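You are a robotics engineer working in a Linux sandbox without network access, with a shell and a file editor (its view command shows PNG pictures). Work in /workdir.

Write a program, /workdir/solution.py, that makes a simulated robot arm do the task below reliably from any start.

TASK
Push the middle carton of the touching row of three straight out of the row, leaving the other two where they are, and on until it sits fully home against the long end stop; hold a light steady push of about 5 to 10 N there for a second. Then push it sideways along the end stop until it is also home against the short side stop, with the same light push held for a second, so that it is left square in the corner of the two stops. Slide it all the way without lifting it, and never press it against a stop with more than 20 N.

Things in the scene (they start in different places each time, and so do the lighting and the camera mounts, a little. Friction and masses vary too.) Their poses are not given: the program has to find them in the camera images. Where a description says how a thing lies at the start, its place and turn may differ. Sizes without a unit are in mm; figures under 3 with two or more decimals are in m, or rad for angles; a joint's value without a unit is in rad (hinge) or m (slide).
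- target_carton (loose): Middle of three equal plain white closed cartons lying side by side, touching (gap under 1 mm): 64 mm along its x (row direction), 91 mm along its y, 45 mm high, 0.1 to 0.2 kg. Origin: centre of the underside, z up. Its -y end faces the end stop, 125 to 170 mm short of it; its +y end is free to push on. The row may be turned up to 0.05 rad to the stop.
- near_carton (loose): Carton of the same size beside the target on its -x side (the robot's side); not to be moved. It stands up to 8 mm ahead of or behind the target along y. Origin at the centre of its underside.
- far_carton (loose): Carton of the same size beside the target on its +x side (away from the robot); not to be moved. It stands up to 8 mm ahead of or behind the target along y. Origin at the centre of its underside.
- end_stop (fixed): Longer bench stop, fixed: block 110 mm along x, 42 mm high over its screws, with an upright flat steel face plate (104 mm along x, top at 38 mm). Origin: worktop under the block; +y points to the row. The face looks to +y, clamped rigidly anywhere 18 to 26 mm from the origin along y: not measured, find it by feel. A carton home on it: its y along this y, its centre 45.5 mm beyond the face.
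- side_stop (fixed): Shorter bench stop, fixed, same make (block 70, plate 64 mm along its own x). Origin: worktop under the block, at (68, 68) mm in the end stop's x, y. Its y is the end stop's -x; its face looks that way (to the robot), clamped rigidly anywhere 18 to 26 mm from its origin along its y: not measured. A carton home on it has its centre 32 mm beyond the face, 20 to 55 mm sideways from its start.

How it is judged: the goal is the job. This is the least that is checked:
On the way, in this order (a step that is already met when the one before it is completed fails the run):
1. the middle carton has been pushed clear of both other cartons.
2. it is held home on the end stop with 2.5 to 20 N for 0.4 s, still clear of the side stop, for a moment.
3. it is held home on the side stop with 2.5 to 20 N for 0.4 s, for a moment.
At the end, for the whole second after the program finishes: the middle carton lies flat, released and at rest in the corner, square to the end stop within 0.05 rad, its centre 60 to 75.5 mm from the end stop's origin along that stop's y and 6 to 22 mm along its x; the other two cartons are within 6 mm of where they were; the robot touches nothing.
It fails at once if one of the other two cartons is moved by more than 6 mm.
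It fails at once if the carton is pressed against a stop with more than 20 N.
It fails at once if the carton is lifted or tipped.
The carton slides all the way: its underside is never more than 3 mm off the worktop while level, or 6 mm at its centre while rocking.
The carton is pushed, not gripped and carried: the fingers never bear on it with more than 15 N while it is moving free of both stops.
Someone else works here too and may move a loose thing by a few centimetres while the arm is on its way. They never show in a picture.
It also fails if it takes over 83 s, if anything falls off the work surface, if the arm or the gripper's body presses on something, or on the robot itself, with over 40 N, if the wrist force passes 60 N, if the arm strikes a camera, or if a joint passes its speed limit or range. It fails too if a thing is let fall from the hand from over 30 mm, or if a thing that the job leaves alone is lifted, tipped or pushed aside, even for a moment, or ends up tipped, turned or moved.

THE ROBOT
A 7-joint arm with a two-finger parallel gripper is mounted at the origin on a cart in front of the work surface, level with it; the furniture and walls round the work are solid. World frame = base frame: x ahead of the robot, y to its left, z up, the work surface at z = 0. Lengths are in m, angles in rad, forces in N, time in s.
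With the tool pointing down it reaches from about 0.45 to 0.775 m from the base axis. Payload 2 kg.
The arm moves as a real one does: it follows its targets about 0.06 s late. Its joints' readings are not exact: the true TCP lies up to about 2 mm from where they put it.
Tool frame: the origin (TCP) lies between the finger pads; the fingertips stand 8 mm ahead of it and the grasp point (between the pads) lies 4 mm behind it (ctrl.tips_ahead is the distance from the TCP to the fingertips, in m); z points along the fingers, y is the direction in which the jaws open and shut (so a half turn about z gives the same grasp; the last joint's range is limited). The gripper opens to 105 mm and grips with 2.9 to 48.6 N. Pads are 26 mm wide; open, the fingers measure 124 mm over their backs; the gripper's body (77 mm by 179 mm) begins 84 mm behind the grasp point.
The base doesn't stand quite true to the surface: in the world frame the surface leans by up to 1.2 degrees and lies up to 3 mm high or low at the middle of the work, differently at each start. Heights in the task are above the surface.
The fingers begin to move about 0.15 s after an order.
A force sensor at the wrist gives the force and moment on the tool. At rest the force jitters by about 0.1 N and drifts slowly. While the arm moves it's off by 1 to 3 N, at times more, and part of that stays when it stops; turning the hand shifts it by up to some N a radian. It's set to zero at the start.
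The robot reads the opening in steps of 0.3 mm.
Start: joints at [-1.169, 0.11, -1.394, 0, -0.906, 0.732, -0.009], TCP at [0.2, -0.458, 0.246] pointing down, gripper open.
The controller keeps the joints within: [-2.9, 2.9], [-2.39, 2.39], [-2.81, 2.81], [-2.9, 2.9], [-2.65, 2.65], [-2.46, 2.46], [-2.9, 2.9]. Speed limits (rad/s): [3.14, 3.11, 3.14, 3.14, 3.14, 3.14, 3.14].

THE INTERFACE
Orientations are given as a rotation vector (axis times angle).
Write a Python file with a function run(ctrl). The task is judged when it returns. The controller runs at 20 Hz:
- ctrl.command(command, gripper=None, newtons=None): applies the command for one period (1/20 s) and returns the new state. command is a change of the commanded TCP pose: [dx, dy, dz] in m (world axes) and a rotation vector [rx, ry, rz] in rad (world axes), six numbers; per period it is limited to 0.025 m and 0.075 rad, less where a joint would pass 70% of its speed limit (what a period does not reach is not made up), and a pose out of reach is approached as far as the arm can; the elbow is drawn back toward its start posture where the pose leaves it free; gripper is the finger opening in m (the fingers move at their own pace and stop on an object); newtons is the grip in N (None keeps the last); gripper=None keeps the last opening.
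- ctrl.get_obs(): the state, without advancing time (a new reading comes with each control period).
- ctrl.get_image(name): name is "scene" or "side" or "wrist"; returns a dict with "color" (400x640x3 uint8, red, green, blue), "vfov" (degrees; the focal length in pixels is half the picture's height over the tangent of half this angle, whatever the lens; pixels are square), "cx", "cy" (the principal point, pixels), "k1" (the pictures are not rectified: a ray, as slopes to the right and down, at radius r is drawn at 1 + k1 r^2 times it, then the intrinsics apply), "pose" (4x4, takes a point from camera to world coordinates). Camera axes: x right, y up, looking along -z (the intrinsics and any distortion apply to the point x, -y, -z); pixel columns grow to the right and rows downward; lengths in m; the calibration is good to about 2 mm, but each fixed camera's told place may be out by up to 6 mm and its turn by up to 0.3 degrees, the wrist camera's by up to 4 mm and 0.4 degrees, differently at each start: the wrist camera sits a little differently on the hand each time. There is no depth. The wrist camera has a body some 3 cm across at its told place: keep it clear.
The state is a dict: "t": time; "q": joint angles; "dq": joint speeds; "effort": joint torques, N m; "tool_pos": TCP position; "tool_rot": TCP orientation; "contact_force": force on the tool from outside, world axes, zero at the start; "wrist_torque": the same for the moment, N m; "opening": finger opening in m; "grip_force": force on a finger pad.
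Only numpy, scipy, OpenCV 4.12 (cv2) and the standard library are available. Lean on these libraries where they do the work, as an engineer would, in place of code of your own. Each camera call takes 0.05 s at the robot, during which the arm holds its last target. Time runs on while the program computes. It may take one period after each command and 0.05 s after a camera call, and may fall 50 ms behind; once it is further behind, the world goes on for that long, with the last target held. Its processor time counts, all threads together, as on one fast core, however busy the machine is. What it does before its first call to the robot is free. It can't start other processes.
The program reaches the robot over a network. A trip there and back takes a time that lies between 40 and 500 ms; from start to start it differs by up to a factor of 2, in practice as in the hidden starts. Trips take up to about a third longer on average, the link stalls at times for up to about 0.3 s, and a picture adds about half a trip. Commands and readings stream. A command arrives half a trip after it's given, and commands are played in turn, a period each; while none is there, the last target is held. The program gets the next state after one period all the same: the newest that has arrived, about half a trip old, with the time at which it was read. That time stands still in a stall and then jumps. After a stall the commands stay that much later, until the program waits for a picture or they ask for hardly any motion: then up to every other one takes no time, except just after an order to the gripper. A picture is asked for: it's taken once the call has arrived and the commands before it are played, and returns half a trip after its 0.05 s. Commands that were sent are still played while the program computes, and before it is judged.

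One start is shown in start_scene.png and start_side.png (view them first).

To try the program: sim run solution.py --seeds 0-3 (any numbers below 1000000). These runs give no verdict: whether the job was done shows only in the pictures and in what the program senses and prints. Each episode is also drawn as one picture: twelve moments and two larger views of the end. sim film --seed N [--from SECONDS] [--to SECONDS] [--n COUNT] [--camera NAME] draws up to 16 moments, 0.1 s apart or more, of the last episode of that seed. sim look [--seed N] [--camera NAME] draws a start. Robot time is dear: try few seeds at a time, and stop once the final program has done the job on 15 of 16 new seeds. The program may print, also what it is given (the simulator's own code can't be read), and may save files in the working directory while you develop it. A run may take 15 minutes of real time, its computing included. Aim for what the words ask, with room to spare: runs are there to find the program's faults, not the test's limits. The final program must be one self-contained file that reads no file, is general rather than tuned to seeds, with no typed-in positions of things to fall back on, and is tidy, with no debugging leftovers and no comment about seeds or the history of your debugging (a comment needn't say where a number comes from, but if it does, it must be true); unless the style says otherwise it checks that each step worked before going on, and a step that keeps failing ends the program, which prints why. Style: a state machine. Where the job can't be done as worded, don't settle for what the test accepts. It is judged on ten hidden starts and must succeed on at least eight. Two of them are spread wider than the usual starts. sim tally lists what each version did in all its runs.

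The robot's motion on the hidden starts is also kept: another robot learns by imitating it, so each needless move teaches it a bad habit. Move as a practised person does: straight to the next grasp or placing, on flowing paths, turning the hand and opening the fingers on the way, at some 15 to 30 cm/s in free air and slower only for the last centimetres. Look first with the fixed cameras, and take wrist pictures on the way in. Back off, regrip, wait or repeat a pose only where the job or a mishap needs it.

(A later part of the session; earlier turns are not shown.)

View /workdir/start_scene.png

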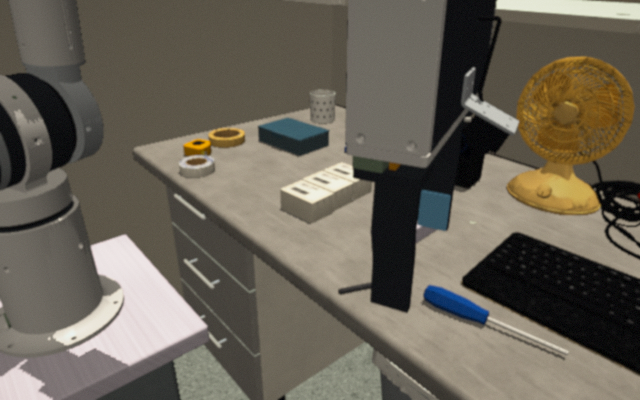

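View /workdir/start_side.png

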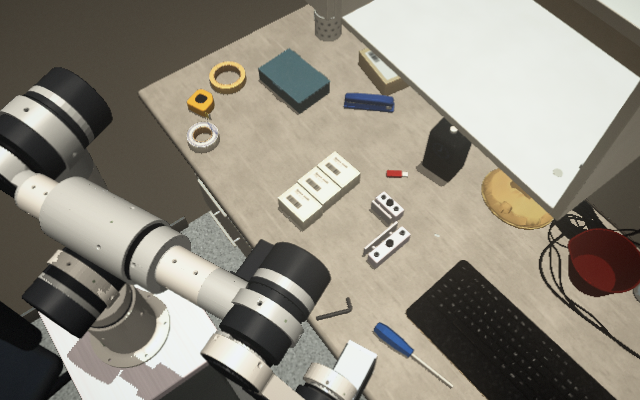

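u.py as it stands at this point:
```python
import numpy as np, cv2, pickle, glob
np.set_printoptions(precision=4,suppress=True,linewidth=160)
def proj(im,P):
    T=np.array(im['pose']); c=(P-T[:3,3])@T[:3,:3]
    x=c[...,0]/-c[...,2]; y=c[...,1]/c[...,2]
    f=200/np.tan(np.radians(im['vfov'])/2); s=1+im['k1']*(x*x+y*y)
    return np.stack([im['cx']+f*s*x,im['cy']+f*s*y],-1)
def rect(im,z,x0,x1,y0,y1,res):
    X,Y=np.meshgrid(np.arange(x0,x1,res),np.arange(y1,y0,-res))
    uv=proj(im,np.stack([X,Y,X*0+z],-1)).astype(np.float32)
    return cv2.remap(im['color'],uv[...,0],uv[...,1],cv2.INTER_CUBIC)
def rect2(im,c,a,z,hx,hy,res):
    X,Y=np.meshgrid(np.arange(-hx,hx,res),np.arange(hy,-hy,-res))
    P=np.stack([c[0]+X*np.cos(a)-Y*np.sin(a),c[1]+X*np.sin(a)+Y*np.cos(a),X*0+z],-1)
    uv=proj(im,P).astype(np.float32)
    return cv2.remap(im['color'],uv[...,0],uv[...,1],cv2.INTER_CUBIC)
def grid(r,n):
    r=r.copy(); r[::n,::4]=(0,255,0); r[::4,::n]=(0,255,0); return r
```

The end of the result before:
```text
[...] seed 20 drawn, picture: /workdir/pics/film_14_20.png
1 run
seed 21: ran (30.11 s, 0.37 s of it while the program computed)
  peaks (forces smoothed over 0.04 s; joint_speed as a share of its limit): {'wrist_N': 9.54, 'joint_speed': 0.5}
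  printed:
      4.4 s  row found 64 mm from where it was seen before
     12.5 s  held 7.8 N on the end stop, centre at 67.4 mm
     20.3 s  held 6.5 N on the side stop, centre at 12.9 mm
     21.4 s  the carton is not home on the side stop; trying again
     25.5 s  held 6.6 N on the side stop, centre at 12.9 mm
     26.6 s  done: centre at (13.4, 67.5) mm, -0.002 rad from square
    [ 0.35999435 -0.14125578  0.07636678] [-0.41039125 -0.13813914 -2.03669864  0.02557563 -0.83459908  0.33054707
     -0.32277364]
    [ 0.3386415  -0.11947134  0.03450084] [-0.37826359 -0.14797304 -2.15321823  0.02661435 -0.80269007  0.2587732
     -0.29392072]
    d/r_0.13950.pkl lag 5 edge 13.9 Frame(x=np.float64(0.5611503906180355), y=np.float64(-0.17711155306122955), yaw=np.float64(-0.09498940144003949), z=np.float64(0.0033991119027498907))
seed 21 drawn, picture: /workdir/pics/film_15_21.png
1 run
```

```bash
cd /workdir; sim run dev.py --seeds 30-34 | grep -v drawn; cat > t9.py <<'E'
from u import *
import sys
from solution import *
for fn in sys.argv[1:]:
    L,I=pickle.load(open(fn,'rb'))
    v=View(I[0][1]); row=v.find_row(Frame(.58,0,0),(.25,.22),np.linspace(-.4,.4,5))
    st=v.search(STOPS,row[1].moved(y=-.215),(.1,.08),np.linspace(-.24,.24,9))[0]; st=v.refine(STOPS,st,.001) or st
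    W=[View(i[1]) for i in I if i[0]=='wrist']
    r=[W[0].refine(CARTON,c,.006) for c in W[0].find_row(Frame(*row[1].xy,st.yaw),(.125,.06),(-.08,0,.08))]
    s1=W[1].find_stops(st,r[1].z); s2=W[-1].find_stops(st,r[1].z); out=[]
    for k in (0,2):
        if not r[k]: continue
        p=s1.to_local(r[k].xy); g=Frame(*s2.to_world(p),r[k].yaw,r[k].z); c=W[-1].refine(CARTON,g,.004)
        out.append(c and ((s2.to_local(c.xy)-p)*1e3).round(1).tolist()+[round(c.yaw-r[k].yaw,3)])
    print(fn,out,'start',s1.to_local(r[1].xy)*1e3)
E
python3 t9.py d/r_*; cat solution.py
```

```text
seed 30: ran (25.3 s, 0.35 s of it while the program computed)
  peaks (forces smoothed over 0.04 s; joint_speed as a share of its limit): {'wrist_N': 9.9, 'joint_speed': 0.52}
  printed:
      4.1 s  row found 1 mm from where it was seen before
     13.3 s  held 6.7 N on the end stop, centre at 66.0 mm
     22.6 s  held 6.8 N on the side stop, centre at 13.4 mm
     23.8 s  done: centre at (13.0, 65.0) mm, -0.003 rad from square
    d/r_0.08425.pkl lag 7 edge 10.7 Frame(x=np.float64(0.525142451352197), y=np.float64(-0.2560631145278279), yaw=np.float64(0.022006803366231092), z=np.float64(0.0012436773421157091))
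seed 31: ran (23.36 s, 0.42 s of it while the program computed)
  peaks (forces smoothed over 0.04 s; joint_speed as a share of its limit): {'wrist_N': 9.81, 'joint_speed': 0.51}
  printed:
      4.1 s  row found 59 mm from where it was seen before
     12.0 s  held 6.8 N on the end stop, centre at 69.8 mm
     20.7 s  held 6.5 N on the side stop, centre at 14.6 mm
     21.9 s  done: centre at (13.5, 70.7) mm, +0.002 rad from square
    d/r_0.07033.pkl lag 6 edge 15.2 Frame(x=np.float64(0.5412980163241026), y=np.float64(-0.2666350895090156), yaw=np.float64(-0.014409785472088814), z=np.float64(0.0018048024660979902))
seed 32: ran (22.5 s, 0.28 s of it while the program computed)
  peaks (forces smoothed over 0.04 s; joint_speed as a share of its limit): {'wrist_N': 8.4, 'joint_speed': 0.5}
  printed:
      4.5 s  row found 7 mm from where it was seen before
     12.5 s  held 6.8 N on the end stop, centre at 68.0 mm
     19.7 s  held 6.0 N on the side stop, centre at 11.3 mm
     21.0 s  done: centre at (10.6, 68.5) mm, -0.000 rad from square
    d/r_0.12571.pkl lag 6 edge 13.2 Frame(x=np.float64(0.5678100272331255), y=np.float64(-0.18344158373744648), yaw=np.float64(-0.050154390628420295), z=np.float64(0.004582855531720185))
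seed 33: ran (27.95 s, 0.37 s of it while the program computed)
  peaks (forces smoothed over 0.04 s; joint_speed as a share of its limit): {'wrist_N': 9.22, 'joint_speed': 0.51}
  printed:
      4.7 s  row found 6 mm from where it was seen before
     13.9 s  held 6.9 N on the end stop, centre at 67.2 mm
     25.2 s  held 6.6 N on the side stop, centre at 18.1 mm
     26.5 s  done: centre at (17.8, 67.0) mm, -0.002 rad from square
    d/r_0.14658.pkl lag 7 edge 16.7 Frame(x=np.float64(0.5506075381220451), y=np.float64(-0.14692753223342817), yaw=np.float64(-0.06440413019445741), z=np.float64(-0.0005390831800979441))
seed 34: ran (27.12 s, 0.34 s of it while the program computed)
  peaks (forces smoothed over 0.04 s; joint_speed as a share of its limit): {'wrist_N': 9.48, 'joint_speed': 0.51}
  printed:
      4.6 s  row found 7 mm from where it was seen before
     14.5 s  held 6.5 N on the end stop, centre at 63.6 mm
     24.4 s  held 6.8 N on the side stop, centre at 16.3 mm
     25.7 s  done: centre at (15.7, 64.4) mm, -0.002 rad from square
    d/r_0.13791.pkl lag 6 edge 10.7 Frame(x=np.float64(0.5559920909505728), y=np.float64(-0.1863318566321347), yaw=np.float64(0.0361708583215328), z=np.float64(-0.0022900378317019794))
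5 run
d/r_0.07033.pkl [[1.9, 1.6, np.float64(-0.006)], [1.8, -0.1, np.float64(-0.001)]] start [-17.1558 208.5769]
d/r_0.08425.pkl [None, None] start [-21.3878 219.0302]
d/r_0.10443.pkl [[-2.3, 0.3, np.float64(-0.003)], [-1.7, 0.5, np.float64(-0.001)]] start [-17.2856 214.5394]
d/r_0.12571.pkl [[0.4, 0.7, np.float64(0.003)], [0.1, 0.5, np.float64(0.002)]] start [-17.5156 213.7536]
d/r_0.13791.pkl [[0.0, 0.5, np.float64(-0.003)], [-0.4, 0.9, np.float64(0.0)]] start [-22.3103 228.8285]
d/r_0.13950.pkl [[-1.0, 0.4, np.float64(-0.009)], [-1.1, 1.3, np.float64(-0.006)]] start [-13.0243 221.0647]
d/r_0.14658.pkl [[-0.8, -0.8, np.float64(-0.004)], [-0.9, 0.6, np.float64(-0.004)]] start [-27.0635 216.3838]
"""Push the middle carton of a row of three into the corner of two bench stops.

The hand pushes with the edges of its slightly parted fingers, whose two points of contact keep
the carton square. The cameras place the cartons and the stops; the stops' faces are found by feel.
Lengths are in m, angles in rad, forces in N.
"""
from collections import Counter, deque
from dataclasses import dataclass

import cv2
import numpy as np
from scipy.optimize import least_squares
from scipy.spatial.transform import Rotation

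cv2.setNumThreads(1)

MM = 1e-3
PERIOD = 0.05

# The things.
CARTON_WIDTH, CARTON_LENGTH, CARTON_HEIGHT = 64 * MM, 91 * MM, 45 * MM
SIDE_STOP_AT = 68 * MM                  # along both of the end stop's axes
FACE_MIN, FACE_MAX = 18 * MM, 26 * MM   # from a stop's origin to its face
ROW_FROM_STOP = 215 * MM                # roughly, origin to origin; centres a search

# What shows from above, in mm. Rectangles are (x0, x1, y0, y1). First a carton:
TOP = (-30.9, 30.9, -44.9, 44.9)     # inside the rounded edges
LABEL = (-24.9, 25.0, -39.1, 35.1)
BARCODE = (-17.0, -2.8, -10.4, 31.1)
TITLE = (15.0, 20.8, -12.2, 30.9)
SUBTITLE = (8.8, 12.2, -0.5, 30.9)
LABEL_TURN = 0.014      # the label sits a little askew on the carton
# Then both stops, in the end stop's frame: the blocks' tops and the screws (x, y, radius, height).
BLOCKS, BLOCK_HEIGHT = ((-54.3, 54.3, -21.3, 7.3), (60.7, 89.3, 33.7, 102.3)), 32.3
SCREWS = ((-41, -7, 5.9, 37), (0, -6.2, 8.7, 41), (41, -7, 5.9, 37),
          (75, 47, 5.9, 37), (74.2, 68, 8.7, 41), (75, 89, 5.9, 37))

# The hand.
OPENING = 22 * MM       # leaves some 10 mm each side of the fingers between the outer cartons
FINGER_EDGE = 13 * MM   # from the TCP to the edges that push
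FINGER_BACK = 10 * MM   # thickness of a finger
LEAN = 0.08             # the fingertips lead, so that they meet the carton low down
PUSH_HEIGHT = 22 * MM
HOVER_HEIGHT = 75 * MM
LOOK_GAP = 28 * MM      # fingers to carton for the first close look
LANDING_GAP = 12 * MM   # fingers to carton on coming down and on leaving
AIR_SPEED, PUSH_SPEED, TURN_SPEED, ACCELERATION = 0.30, 0.11, 1.35, 0.8

# Seating the carton.
PAUSE_GAP = 20 * MM     # short of the end stop by more than the fixed camera can err
FEEL_MARGIN = 2 * MM    # feeling starts this far before the nearest place a face can be
END_FEEL_FROM = FACE_MAX + FEEL_MARGIN + CARTON_LENGTH / 2  # carton centre, end stop's frame
SIDE_FEEL_FROM = SIDE_STOP_AT - FACE_MAX - FEEL_MARGIN - CARTON_WIDTH / 2
HUG = 0.17              # slant of the sideways push, which keeps the carton on the end stop
HOLD_FORCE, HOLD_TIME = 7.8, 1.1
HOLD_BEGINS, HOLD_LASTS = (6.0, 10.2), (5.2, 10.7)  # force bands; the joints slip in steps of up to 4 N
STIFFNESS = 8.0 / MM    # of arm and carton against a stop, taken on the high side
BLOCKED_FORCE = 10.0
HOME_TOLERANCE, SQUARE_TOLERANCE = 2.5 * MM, 0.035
MAX_TRIES = 3


class Failure(Exception):
    """The job cannot go on."""


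@dataclass(frozen=True)
class Frame:
    """A place and turn on the worktop; z is the worktop's height there."""
    x: float
    y: float
    yaw: float
    z: float = 0.0

    @property
    def xy(self):
        return np.array([self.x, self.y])

    @property
    def axes(self):
        """Unit x and y vectors, as rows."""
        c, s = np.cos(self.yaw), np.sin(self.yaw)
        return np.array([[c, s], [-s, c]])

    def to_world(self, points):
        return np.asarray(points) @ self.axes + self.xy

    def to_local(self, points):
        return (np.asarray(points) - self.xy) @ self.axes.T

    def moved(self, x=0.0, y=0.0, yaw=0.0):
        return Frame(*self.to_world([x, y]), self.yaw + yaw, self.z)


# ---------------------------------------------------------------------------------------------
# Vision: dark marks give a coarse place, edges the fine one. Both use log brightness, which
# makes a mark look the same in light and in the arm's shadow.

CELL = 1.5 * MM         # pixel size of the top views
MIN_MATCH = 0.4         # correlation of the dark marks


def cells(half_x, half_y):
    """Coordinates of the pixels of a top view, shape (rows, columns, 2)."""
    nx, ny = round(half_x / CELL), round(half_y / CELL)
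    return np.dstack(np.meshgrid(np.arange(-nx, nx + 1), np.arange(-ny, ny + 1))) * CELL


def blurred(picture):
    return cv2.GaussianBlur(picture.astype(np.float32), (0, 0), 1.0)


@dataclass(frozen=True)
class Model:
    """What a thing looks like from above."""
    height: float           # of its marks
    centre: tuple           # of the template, in the thing's frame
    template: np.ndarray    # darkness
    mask: np.ndarray        # the part of the template that counts, or None for all
    edges: np.ndarray       # rows of x, y, z and the normal that points to the brighter side
    min_edges: int          # how many of them must agree with a fit


def inside(rectangle, x, y, margin=0.0):
    x0, x1, y0, y1 = rectangle
    return (x0 + margin < x) & (x < x1 - margin) & (y0 + margin < y) & (y < y1 - margin)


def rectangle_edges(rectangle, height, turn=0.0, bright_inside=True):
    x0, x1, y0, y1 = np.array(rectangle) * MM
    corners = Frame(0.0, 0.0, turn).to_world([[x0, y0], [x1, y0], [x1, y1], [x0, y1]])
    for start, end in zip(corners, np.roll(corners, -1, axis=0)):
        length = np.linalg.norm(end - start)
        inward = np.array([start[1] - end[1], end[0] - start[0]]) / length
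        count = round(length / (5 * MM))
        for share in (np.arange(count) + 0.5) / count:
            yield *(start + share * (end - start)), height, *(inward if bright_inside else -inward)


def carton_model():
    x, y = cells(27 * MM, 40 * MM).transpose(2, 0, 1) / MM
    darkness = inside(BARCODE, x, y) + 0.6 * inside(TITLE, x, y) + 0.25 * inside(SUBTITLE, x, y)
    edges = [*rectangle_edges(TOP, CARTON_HEIGHT),
             *rectangle_edges(LABEL, CARTON_HEIGHT, LABEL_TURN),
             *rectangle_edges(BARCODE, CARTON_HEIGHT, LABEL_TURN, bright_inside=False)]
    return Model(CARTON_HEIGHT, (0.0, 0.0), blurred(darkness), None, np.array(edges), 80)


def stops_model():
    centre = (18 * MM, 41 * MM)
    x, y = (cells(70 * MM, 60 * MM) + centre).transpose(2, 0, 1) / MM
    darkness = sum(np.hypot(x - sx, y - sy) < radius for sx, sy, radius, _ in SCREWS)
    blocks = sum(inside(block, x, y, margin=2.3) for block in BLOCKS)
    turns = np.linspace(0, 2 * np.pi, 12, endpoint=False)
    edges = [((sx + radius * c) * MM, (sy + radius * s) * MM, height * MM, c, s)
             for sx, sy, radius, height in SCREWS for c, s in zip(np.cos(turns), np.sin(turns))]
    edges += [edge for block in BLOCKS for edge in rectangle_edges(block, BLOCK_HEIGHT * MM)]
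    return Model(39 * MM, centre, blurred(darkness), blocks.astype(np.float32), np.array(edges), 40)


CARTON, STOPS = carton_model(), stops_model()


class View:
    """One camera picture and the means to find things in it."""

    def __init__(self, picture):
        blue = picture["color"][..., 2].astype(np.float32)  # tells the label from the carton best
        self.brightness = cv2.GaussianBlur(np.log(blue + 20), (0, 0), 0.6)
        pose = np.asarray(picture["pose"])
        self.turn, self.eye = pose[:3, :3], pose[:3, 3]
        self.focal = blue.shape[0] / 2 / np.tan(np.radians(picture["vfov"]) / 2)
        self.principal = np.array([picture["cx"], picture["cy"]])
        self.k1 = picture["k1"]

    def sample(self, xy, z):
        """Log brightness at world points; NaN outside the picture."""
        points = np.dstack([xy, np.broadcast_to(z, xy.shape[:2])])
        rays = (points - self.eye) @ self.turn * [1, -1, -1]
        slopes = rays[..., :2] / rays[..., 2:]
        slopes *= 1 + self.k1 * np.minimum((slopes ** 2).sum(axis=2, keepdims=True), 3)
        pixels = (self.principal + self.focal * slopes).astype(np.float32)
        return cv2.remap(self.brightness, pixels, None, cv2.INTER_LINEAR, borderValue=np.nan)

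    def search(self, model, guess, reach, turns, count=1):
        """The `count` best matches within `reach` (x, y) of a guess, sharing one of the turns."""
        rows, columns = model.template.shape
        grid = cells(reach[0] + columns // 2 * CELL, reach[1] + rows // 2 * CELL)
        kernel = np.ones((17, 17), np.uint8)
        best_score, best = MIN_MATCH * count, []
        for turn in turns:
            frame = guess.moved(yaw=turn)
            top = self.sample(frame.to_world(grid + model.centre), guess.z + model.height)
            unseen = np.isnan(top)
            marks = cv2.morphologyEx(np.where(unseen, 0, top), cv2.MORPH_BLACKHAT, kernel)
            marks = blurred(np.where(unseen, 0, np.minimum(marks, 1.0)))
            marks[::2, ::2] += 0.02     # so that a blank patch correlates with nothing
            scores = cv2.matchTemplate(marks, model.template, cv2.TM_CCOEFF_NORMED, mask=model.mask)
            total, found = 0.0, []
            for _ in range(count):
                _, score, _, (column, row) = cv2.minMaxLoc(scores)
                total += score
                if score > MIN_MATCH:
                    found.append(frame.moved(*grid[row + rows // 2, column + columns // 2]))
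                cv2.circle(scores, (column, row), round(0.8 * CARTON_WIDTH / CELL), -1, cv2.FILLED)
            if len(found) == count and total > best_score:
                best_score, best = total, found
        return best

    def refine(self, model, match, z_doubt):
        """Fit the model's edges, starting from a match. Returns None if too few agree.

        Where the worktop's height is in much doubt, fits from several heights compete.
        """
        shifts = (0.0, -z_doubt, z_doubt) if z_doubt > 3 * MM else (0.0,)
        starts = []
        for shift in shifts:
            share = shift / (self.eye[2] - match.z - model.height)
            starts.append(Frame(*(match.xy + share * (self.eye[:2] - match.xy)), match.yaw, match.z + shift))
        agreeing, frame = max((self._fit(model, start, z_doubt) for start in starts), key=lambda fit: fit[0])
        return frame if agreeing >= model.min_edges else None

    def _fit(self, model, frame, z_doubt):
        """The number of edge points that agree with the fitted frame, and that frame."""
        z_prior = frame.z
        for span in (3 * MM, 2.5 * MM, 2 * MM, 1.5 * MM):
            edges, seen = self._find_edges(model, frame, span)
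            if len(edges) < model.min_edges:
                return 0, None
            rays = seen - self.eye

            def misfit(params):
                trial = Frame(*params)
                scale = (trial.z + edges[:, 2] - self.eye[2]) / rays[:, 2]
                points = trial.to_local(self.eye[:2] + scale[:, None] * rays[:, :2])
                across = ((points - edges[:, :2]) * edges[:, 3:]).sum(axis=1) / MM
                return np.append(across, 0.4 * (trial.z - z_prior) / z_doubt)

            fit = least_squares(misfit, [frame.x, frame.y, frame.yaw, frame.z], loss="soft_l1",
                                f_scale=0.3, x_scale=[MM, MM, 0.02, 3 * MM], ftol=1e-4)
            frame = Frame(*fit.x)
        pixel = np.linalg.norm(rays[0]) / self.focal / MM
        return np.sum(abs(fit.fun) < max(0.7, 0.6 * pixel)), frame
< truncated lines 292-365 >
... self.turn = Rotation.from_rotvec(self.state["tool_rot"])
        heading = (self.turn * POINTING_DOWN.inv()).as_euler("xyz")[2]
        self.pose = np.array([*self.state["tool_pos"], heading, 0.0])
        self.sent = deque(maxlen=30)
        self.lags = []
        self.rest_force = np.zeros(3)

    @property
    def xy(self):
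        return np.asarray(self.state["tool_pos"][:2])

    @property
    def lag(self):
        """Periods from sending a command to reading its effect."""
        return int(np.percentile(self.lags, 30)) + 1

    def resistance(self):
        """Force against the direction of pushing, since the hand last stood still."""
        return -(self.state["contact_force"] - self.rest_force)[:2] @ forward(self.pose[3])

    def step(self, pose, opening=None):
        turn = orientation(pose)
        change = np.r_[pose[:3] - self.pose[:3], (turn * self.turn.inv()).as_rotvec()]
        self.state = self.ctrl.command(change, gripper=opening)
        self.pose, self.turn = pose, turn
        self.sent.appendleft(pose[:3])
        if len(self.sent) == self.sent.maxlen and np.linalg.norm(change[:3]) > 0.08 * PERIOD:
            distances = np.linalg.norm(np.array(self.sent) - self.state["tool_pos"], axis=1)
            self.lags.append(distances.argmin())

    def glide(self, *legs, opening=None, guarded=False):
        """Run overlapping strokes as one flowing move. A guarded move ends if it meets resistance."""
        strokes, origin, end = [], self.pose, 0.0
        for leg in legs:
            change = leg.goal - origin
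            distance, angle = np.linalg.norm(change[:3]), np.linalg.norm(change[3:])
            duration = max(np.pi / 2 * distance / leg.speed, np.pi / 2 * angle / TURN_SPEED,
                           np.pi * np.sqrt(distance / ACCELERATION / 2), 4 * PERIOD)
            start = max(end - leg.overlap, 0.0)
            strokes.append((change, start, duration))
            origin, end = leg.goal, max(end, start + duration)
        origin, resisted = self.pose, 0
        self.sent.clear()
        for t in np.arange(1, np.ceil(end / PERIOD) + 1) * PERIOD:
            self.step(origin + sum(change * np.sin(np.pi / 2 * np.clip((t - start) / duration, 0, 1)) ** 2
                                   for change, start, duration in strokes), opening)
            opening = None
            pressed = np.linalg.norm(self.state["contact_force"] - self.rest_force) > BLOCKED_FORCE
            resisted = resisted + 1 if guarded and pressed else 0
            if resisted == 2:
                self.glide(Leg(np.r_[self.xy, self.state["tool_pos"][2], self.pose[3:]]))
                self.glide(*self.way_out())
                raise Failure("the hand met something in its way")

    def way_out(self):
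        """Back off the carton, far enough to free the joints' friction, and rise above it."""
        back = np.r_[self.pose[:2] - LANDING_GAP * forward(self.pose[3]), self.pose[2:]]
        return Leg(back, speed=0.05), Leg(np.r_[back[:2], HOVER_HEIGHT, back[3:]], overlap=0.12)

    def look(self, camera):
        """Take a picture, and zero the force while the hand stands still for it."""
        view = View(self.ctrl.get_image(camera))
        self.state = self.ctrl.get_obs()
        self.rest_force = np.asarray(self.state["contact_force"])
        return view

    def seat(self, reach, slant):
        """Feel forward for a stop and hold the light push on it. Returns the force, or None.

        The travel that the force reading does not yet answer for is kept so short that it could
        not take the push past HOLD_FORCE, and the hand waits out any stall of the link.
        """
        direction = np.r_[forward(self.pose[3] - slant), 0, 0, 0]
        unanswered = deque([0.0] * self.lag, maxlen=self.lag)
        top_step = HOLD_FORCE / STIFFNESS / self.lag
        readings, zero, travel, backlog, held_since = [], 0.0, 0.0, 0.0, None
        deadline = self.state["t"] + 15.0
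        while travel < reach and self.state["t"] < deadline:
            force = np.mean(readings[-2:]) - zero if readings else 0.0
            low, high = HOLD_BEGINS if held_since is None else HOLD_LASTS
            if not low < force < high:
                held_since = None
            elif held_since is None:
                held_since = self.state["t"]
            elif self.state["t"] - held_since > HOLD_TIME:
                return force
            advance = 0.0
            if backlog > 0:
                backlog -= 1
            else:
                if held_since is None:
                    room = (HOLD_FORCE - force) / STIFFNESS - sum(unanswered)
                    advance = np.clip(room, -top_step if force > HOLD_FORCE else 0.0, top_step)
                unanswered.append(advance)
            read_at = self.state["t"]
            self.step(self.pose + advance * direction)
            travel += advance
            if self.state["t"] - read_at < PERIOD / 5:
                backlog += 1.5
                continue
            readings.append(self.resistance())
            if len(readings) == self.lag + 4:
                zero = np.clip(np.median(readings[-5:]), -2.0, 1.0)
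        return None


# ---------------------------------------------------------------------------------------------
# The job. Each state is a method that returns the next state, or None when all is done.

class Job:
    def __init__(self, ctrl):
        self.arm = Arm(ctrl)
        self.carton = self.stops = None
        self.neighbours = []
        self.finger_edge = FINGER_EDGE  # TCP to the pushed face, as the wrist camera sees it
        self.home = np.full(2, np.inf)  # the carton's centre when on each stop, in the end stop's frame
        self.tries = Counter()

    def run(self):
        state = self.survey
        while state:
            state = state()

    def report(self, text):
        print(f"{self.arm.state['t']:5.1f} s  {text}")

    def retry(self, state, reason):
        self.tries[state.__name__] += 1
        if self.tries[state.__name__] >= MAX_TRIES:
            raise Failure(reason)
        self.report(f"{reason}; trying again")
        return state

    def carton_at(self):
        """The carton's centre in the end stop's frame."""
        return self.stops.to_local(self.carton.xy)

    def look_at_corner(self):
        """Update carton and stops from one wrist picture, so that they share its errors."""
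        for _ in range(MAX_TRIES):
            view = self.arm.look("wrist")
            carton = view.find_carton(self.carton)
            stops = carton and view.find_stops(self.stops, carton.z)
            if stops:
                self.carton, self.stops = carton, stops
                return
        if self.arm.pose[2] < HOVER_HEIGHT / 2:
            self.arm.glide(*self.arm.way_out())
        raise Failure("the wrist camera cannot find " + ("the stops" if carton else "the carton"))

    def off_end_stop(self):
        return (abs(self.carton_at()[1] - self.home[1]) > HOME_TOLERANCE
                or abs(self.carton.yaw - self.stops.yaw) > SQUARE_TOLERANCE)

    def side_push(self):
        """Start and end of the slanted line along which the fingers aim in the sideways push."""
        x, y = self.carton_at()
        drift = HUG * (SIDE_FEEL_FROM - x + LANDING_GAP)
        return self.stops.to_world([[x, y + drift / 2], [SIDE_FEEL_FROM, y - drift / 2]])

    def way_in(self, centre, heading, half_size):
        """Come down behind the carton, after checking that the fingers have room there."""
        landing = behind(centre, heading, half_size + self.finger_edge + LANDING_GAP, PUSH_HEIGHT)
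        fingers = Frame(*landing[:2], heading).to_world(cells(OPENING / 2 + FINGER_BACK, FINGER_EDGE))
        extent = np.array([CARTON_WIDTH, CARTON_LENGTH]) / 2 + 3 * MM
        if any((abs(other.to_local(fingers)) < extent).all(axis=2).any() for other in self.neighbours):
            raise Failure("another carton is where the fingers must go")
        return Leg(np.r_[landing[:2], HOVER_HEIGHT, landing[3:]]), Leg(landing, overlap=0.25)

    def seat(self, axis, slant=0.0):
        """Seat the carton on the stop ahead and note where it came home along the given axis."""
        force = self.arm.seat(FACE_MAX - FACE_MIN + 4 * FEEL_MARGIN, slant)
        half_size = (CARTON_WIDTH, CARTON_LENGTH)[axis] / 2
        centre = self.arm.xy + (self.finger_edge + half_size) * forward(self.arm.pose[3])
        self.carton = Frame(*centre, self.stops.yaw, self.carton.z)
        self.home[axis] = self.carton_at()[axis] if force else np.inf
        if force:
            self.report(f"held {force:.1f} N on the {('side', 'end')[axis]} stop, "
                        f"centre at {self.home[axis] / MM:.1f} mm")
        return force is not None

    def survey(self):
        """Find the row and the stops with the overhead camera."""
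        view = self.arm.look("side")
        within_reach = Frame(0.58, 0.0, 0.0)
        row = view.find_row(within_reach, (0.25, 0.22), np.linspace(-0.4, 0.4, 5))
        if not row:
            return self.retry(self.survey, "no row of three cartons in sight")
        found = view.search(STOPS, row[1].moved(y=-ROW_FROM_STOP), (0.10, 0.08), np.linspace(-0.24, 0.24, 9))
        if not found:
            return self.retry(self.survey, "no stops in sight")
        self.stops = view.refine(STOPS, found[0], 1 * MM) or found[0]
        self.carton = Frame(*row[1].xy, self.stops.yaw)
        return self.approach_row

    def approach_row(self):
        """Fly to above the free end of the row and see from close by where it is now."""
        distance = CARTON_LENGTH / 2 + FINGER_EDGE + LOOK_GAP
        self.arm.glide(Leg(behind(self.carton.xy, self.carton.yaw, distance, HOVER_HEIGHT)), opening=OPENING)
        view = self.arm.look("wrist")
        row = view.find_row(self.carton, (0.125, 0.06), (-0.08, 0.0, 0.08))
        if not row:
            return self.retry(self.relocate_row, "the wrist camera does not see the whole row")
        middle = view.refine(CARTON, row[1], 6 * MM)
        if not middle:
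            self.carton = row[1]
            return self.retry(self.approach_row, "no clear view of the middle carton")
        self.report(f"row found {np.linalg.norm(middle.xy - self.carton.xy) / MM:.0f} mm from where it was seen before")
        self.carton, self.neighbours = middle, [row[0], row[2]]
        return self.push_out

    def relocate_row(self):
        """Rise for a wider view of a row that is not where it was."""
        self.arm.glide(Leg(self.arm.pose + [0, 0, 0.09, 0, 0]))
        row = self.arm.look("wrist").find_row(self.carton, (0.17, 0.11), np.linspace(-0.4, 0.4, 9))
        if not row:
            raise Failure("the row of three cartons is lost")
        self.carton = row[1]
        return self.approach_row

    def push_out(self):
        """Push the carton along its own length, out of the row and on to just short of the end stop."""
        heading = self.carton.yaw
        way_in = self.way_in(self.carton.xy, heading, CARTON_LENGTH / 2)
        self.carton = self.carton.moved(y=END_FEEL_FROM + PAUSE_GAP - self.carton_at()[1])
        goal = behind(self.carton.xy, heading, CARTON_LENGTH / 2 + self.finger_edge, PUSH_HEIGHT)
        self.arm.glide(*way_in, Leg(goal, PUSH_SPEED, overlap=0.2), guarded=True)
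        self.look_at_corner()
        finger_edge = (self.carton.xy - self.arm.xy) @ forward(heading) - CARTON_LENGTH / 2
        if abs(finger_edge - FINGER_EDGE) > 8 * MM or abs(self.carton.yaw - heading) > 0.1:
            self.arm.glide(*self.arm.way_out())
            return self.retry(self.return_to_end, "the carton did not stay on the fingers")
        self.finger_edge = finger_edge
        return self.square_up

    def square_up(self):
        """Turn the carton square to the end stop over the last centimetres."""
        x, y = self.carton_at()
        centre = self.stops.to_world([x, min(y, END_FEEL_FROM)])
        hand = Frame(*self.carton.xy, self.arm.pose[3]).to_local(self.arm.pose[:2])
        goal = np.r_[Frame(*centre, self.stops.yaw).to_world(hand), PUSH_HEIGHT, self.stops.yaw, LEAN]
        self.arm.glide(Leg(goal, speed=0.04), guarded=True)
        return self.seat_on_end_stop

    def return_to_end(self):
        """Get behind the carton's free end again and bring it back up to the end stop."""
        heading, distance = self.stops.yaw, CARTON_LENGTH / 2 + self.finger_edge
        self.arm.glide(Leg(behind(self.carton.xy, heading, distance + LANDING_GAP, HOVER_HEIGHT)))
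        self.look_at_corner()
        goal = behind(self.stops.to_world([self.carton_at()[0], END_FEEL_FROM]), heading, distance, PUSH_HEIGHT)
        self.arm.glide(*self.way_in(self.carton.xy, heading, CARTON_LENGTH / 2), Leg(goal, 0.04), guarded=True)
        return self.seat_on_end_stop

    def seat_on_end_stop(self):
        if self.seat(axis=1):
            return self.cross_over
        self.arm.glide(*self.arm.way_out())
        return self.retry(self.return_to_end, "no steady push on the end stop")

    def cross_over(self):
        """Swing over the carton's corner to its near side, and check that it is on the end stop."""
        distance = CARTON_WIDTH / 2 + self.finger_edge + LANDING_GAP
        hover = behind(self.side_push()[0], self.stops.yaw + np.pi / 2, distance, HOVER_HEIGHT)
        self.arm.glide(*self.arm.way_out(), Leg(hover, overlap=0.3))
        self.look_at_corner()
        if self.off_end_stop():
            return self.retry(self.return_to_end, "the carton is not home on the end stop")
        self.home[1] = self.carton_at()[1]
        return self.push_along

    def push_along(self):
        """Push the carton along the end stop to just short of the side stop."""
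        heading = self.stops.yaw + np.pi / 2
        start, end = self.side_push()
        goal = behind(end, heading, CARTON_WIDTH / 2 + self.finger_edge, PUSH_HEIGHT)
        self.arm.glide(*self.way_in(start, heading, CARTON_WIDTH / 2), Leg(goal, 0.07, overlap=0.12), guarded=True)
        return self.seat_on_side_stop

    def seat_on_side_stop(self):
        self.seat(axis=0, slant=HUG)
        self.arm.glide(*self.arm.way_out())
        return self.inspect

    def inspect(self):
        """With the hand clear, see that the carton has stayed where it came home."""
        self.look_at_corner()
        if self.off_end_stop():
            return self.retry(self.return_to_end, "the carton has left the end stop")
        if abs(self.carton_at()[0] - self.home[0]) > HOME_TOLERANCE:
            return self.retry(self.push_along, "the carton is not home on the side stop")
        x, y = self.carton_at() / MM
        self.report(f"done: centre at ({x:.1f}, {y:.1f}) mm, {self.carton.yaw - self.stops.yaw:+.3f} rad from square")
        return None


def run(ctrl):
    job = Job(ctrl)
    try:
        job.run()
    except Failure as failure:
        job.report(f"gave up: {failure}")
```

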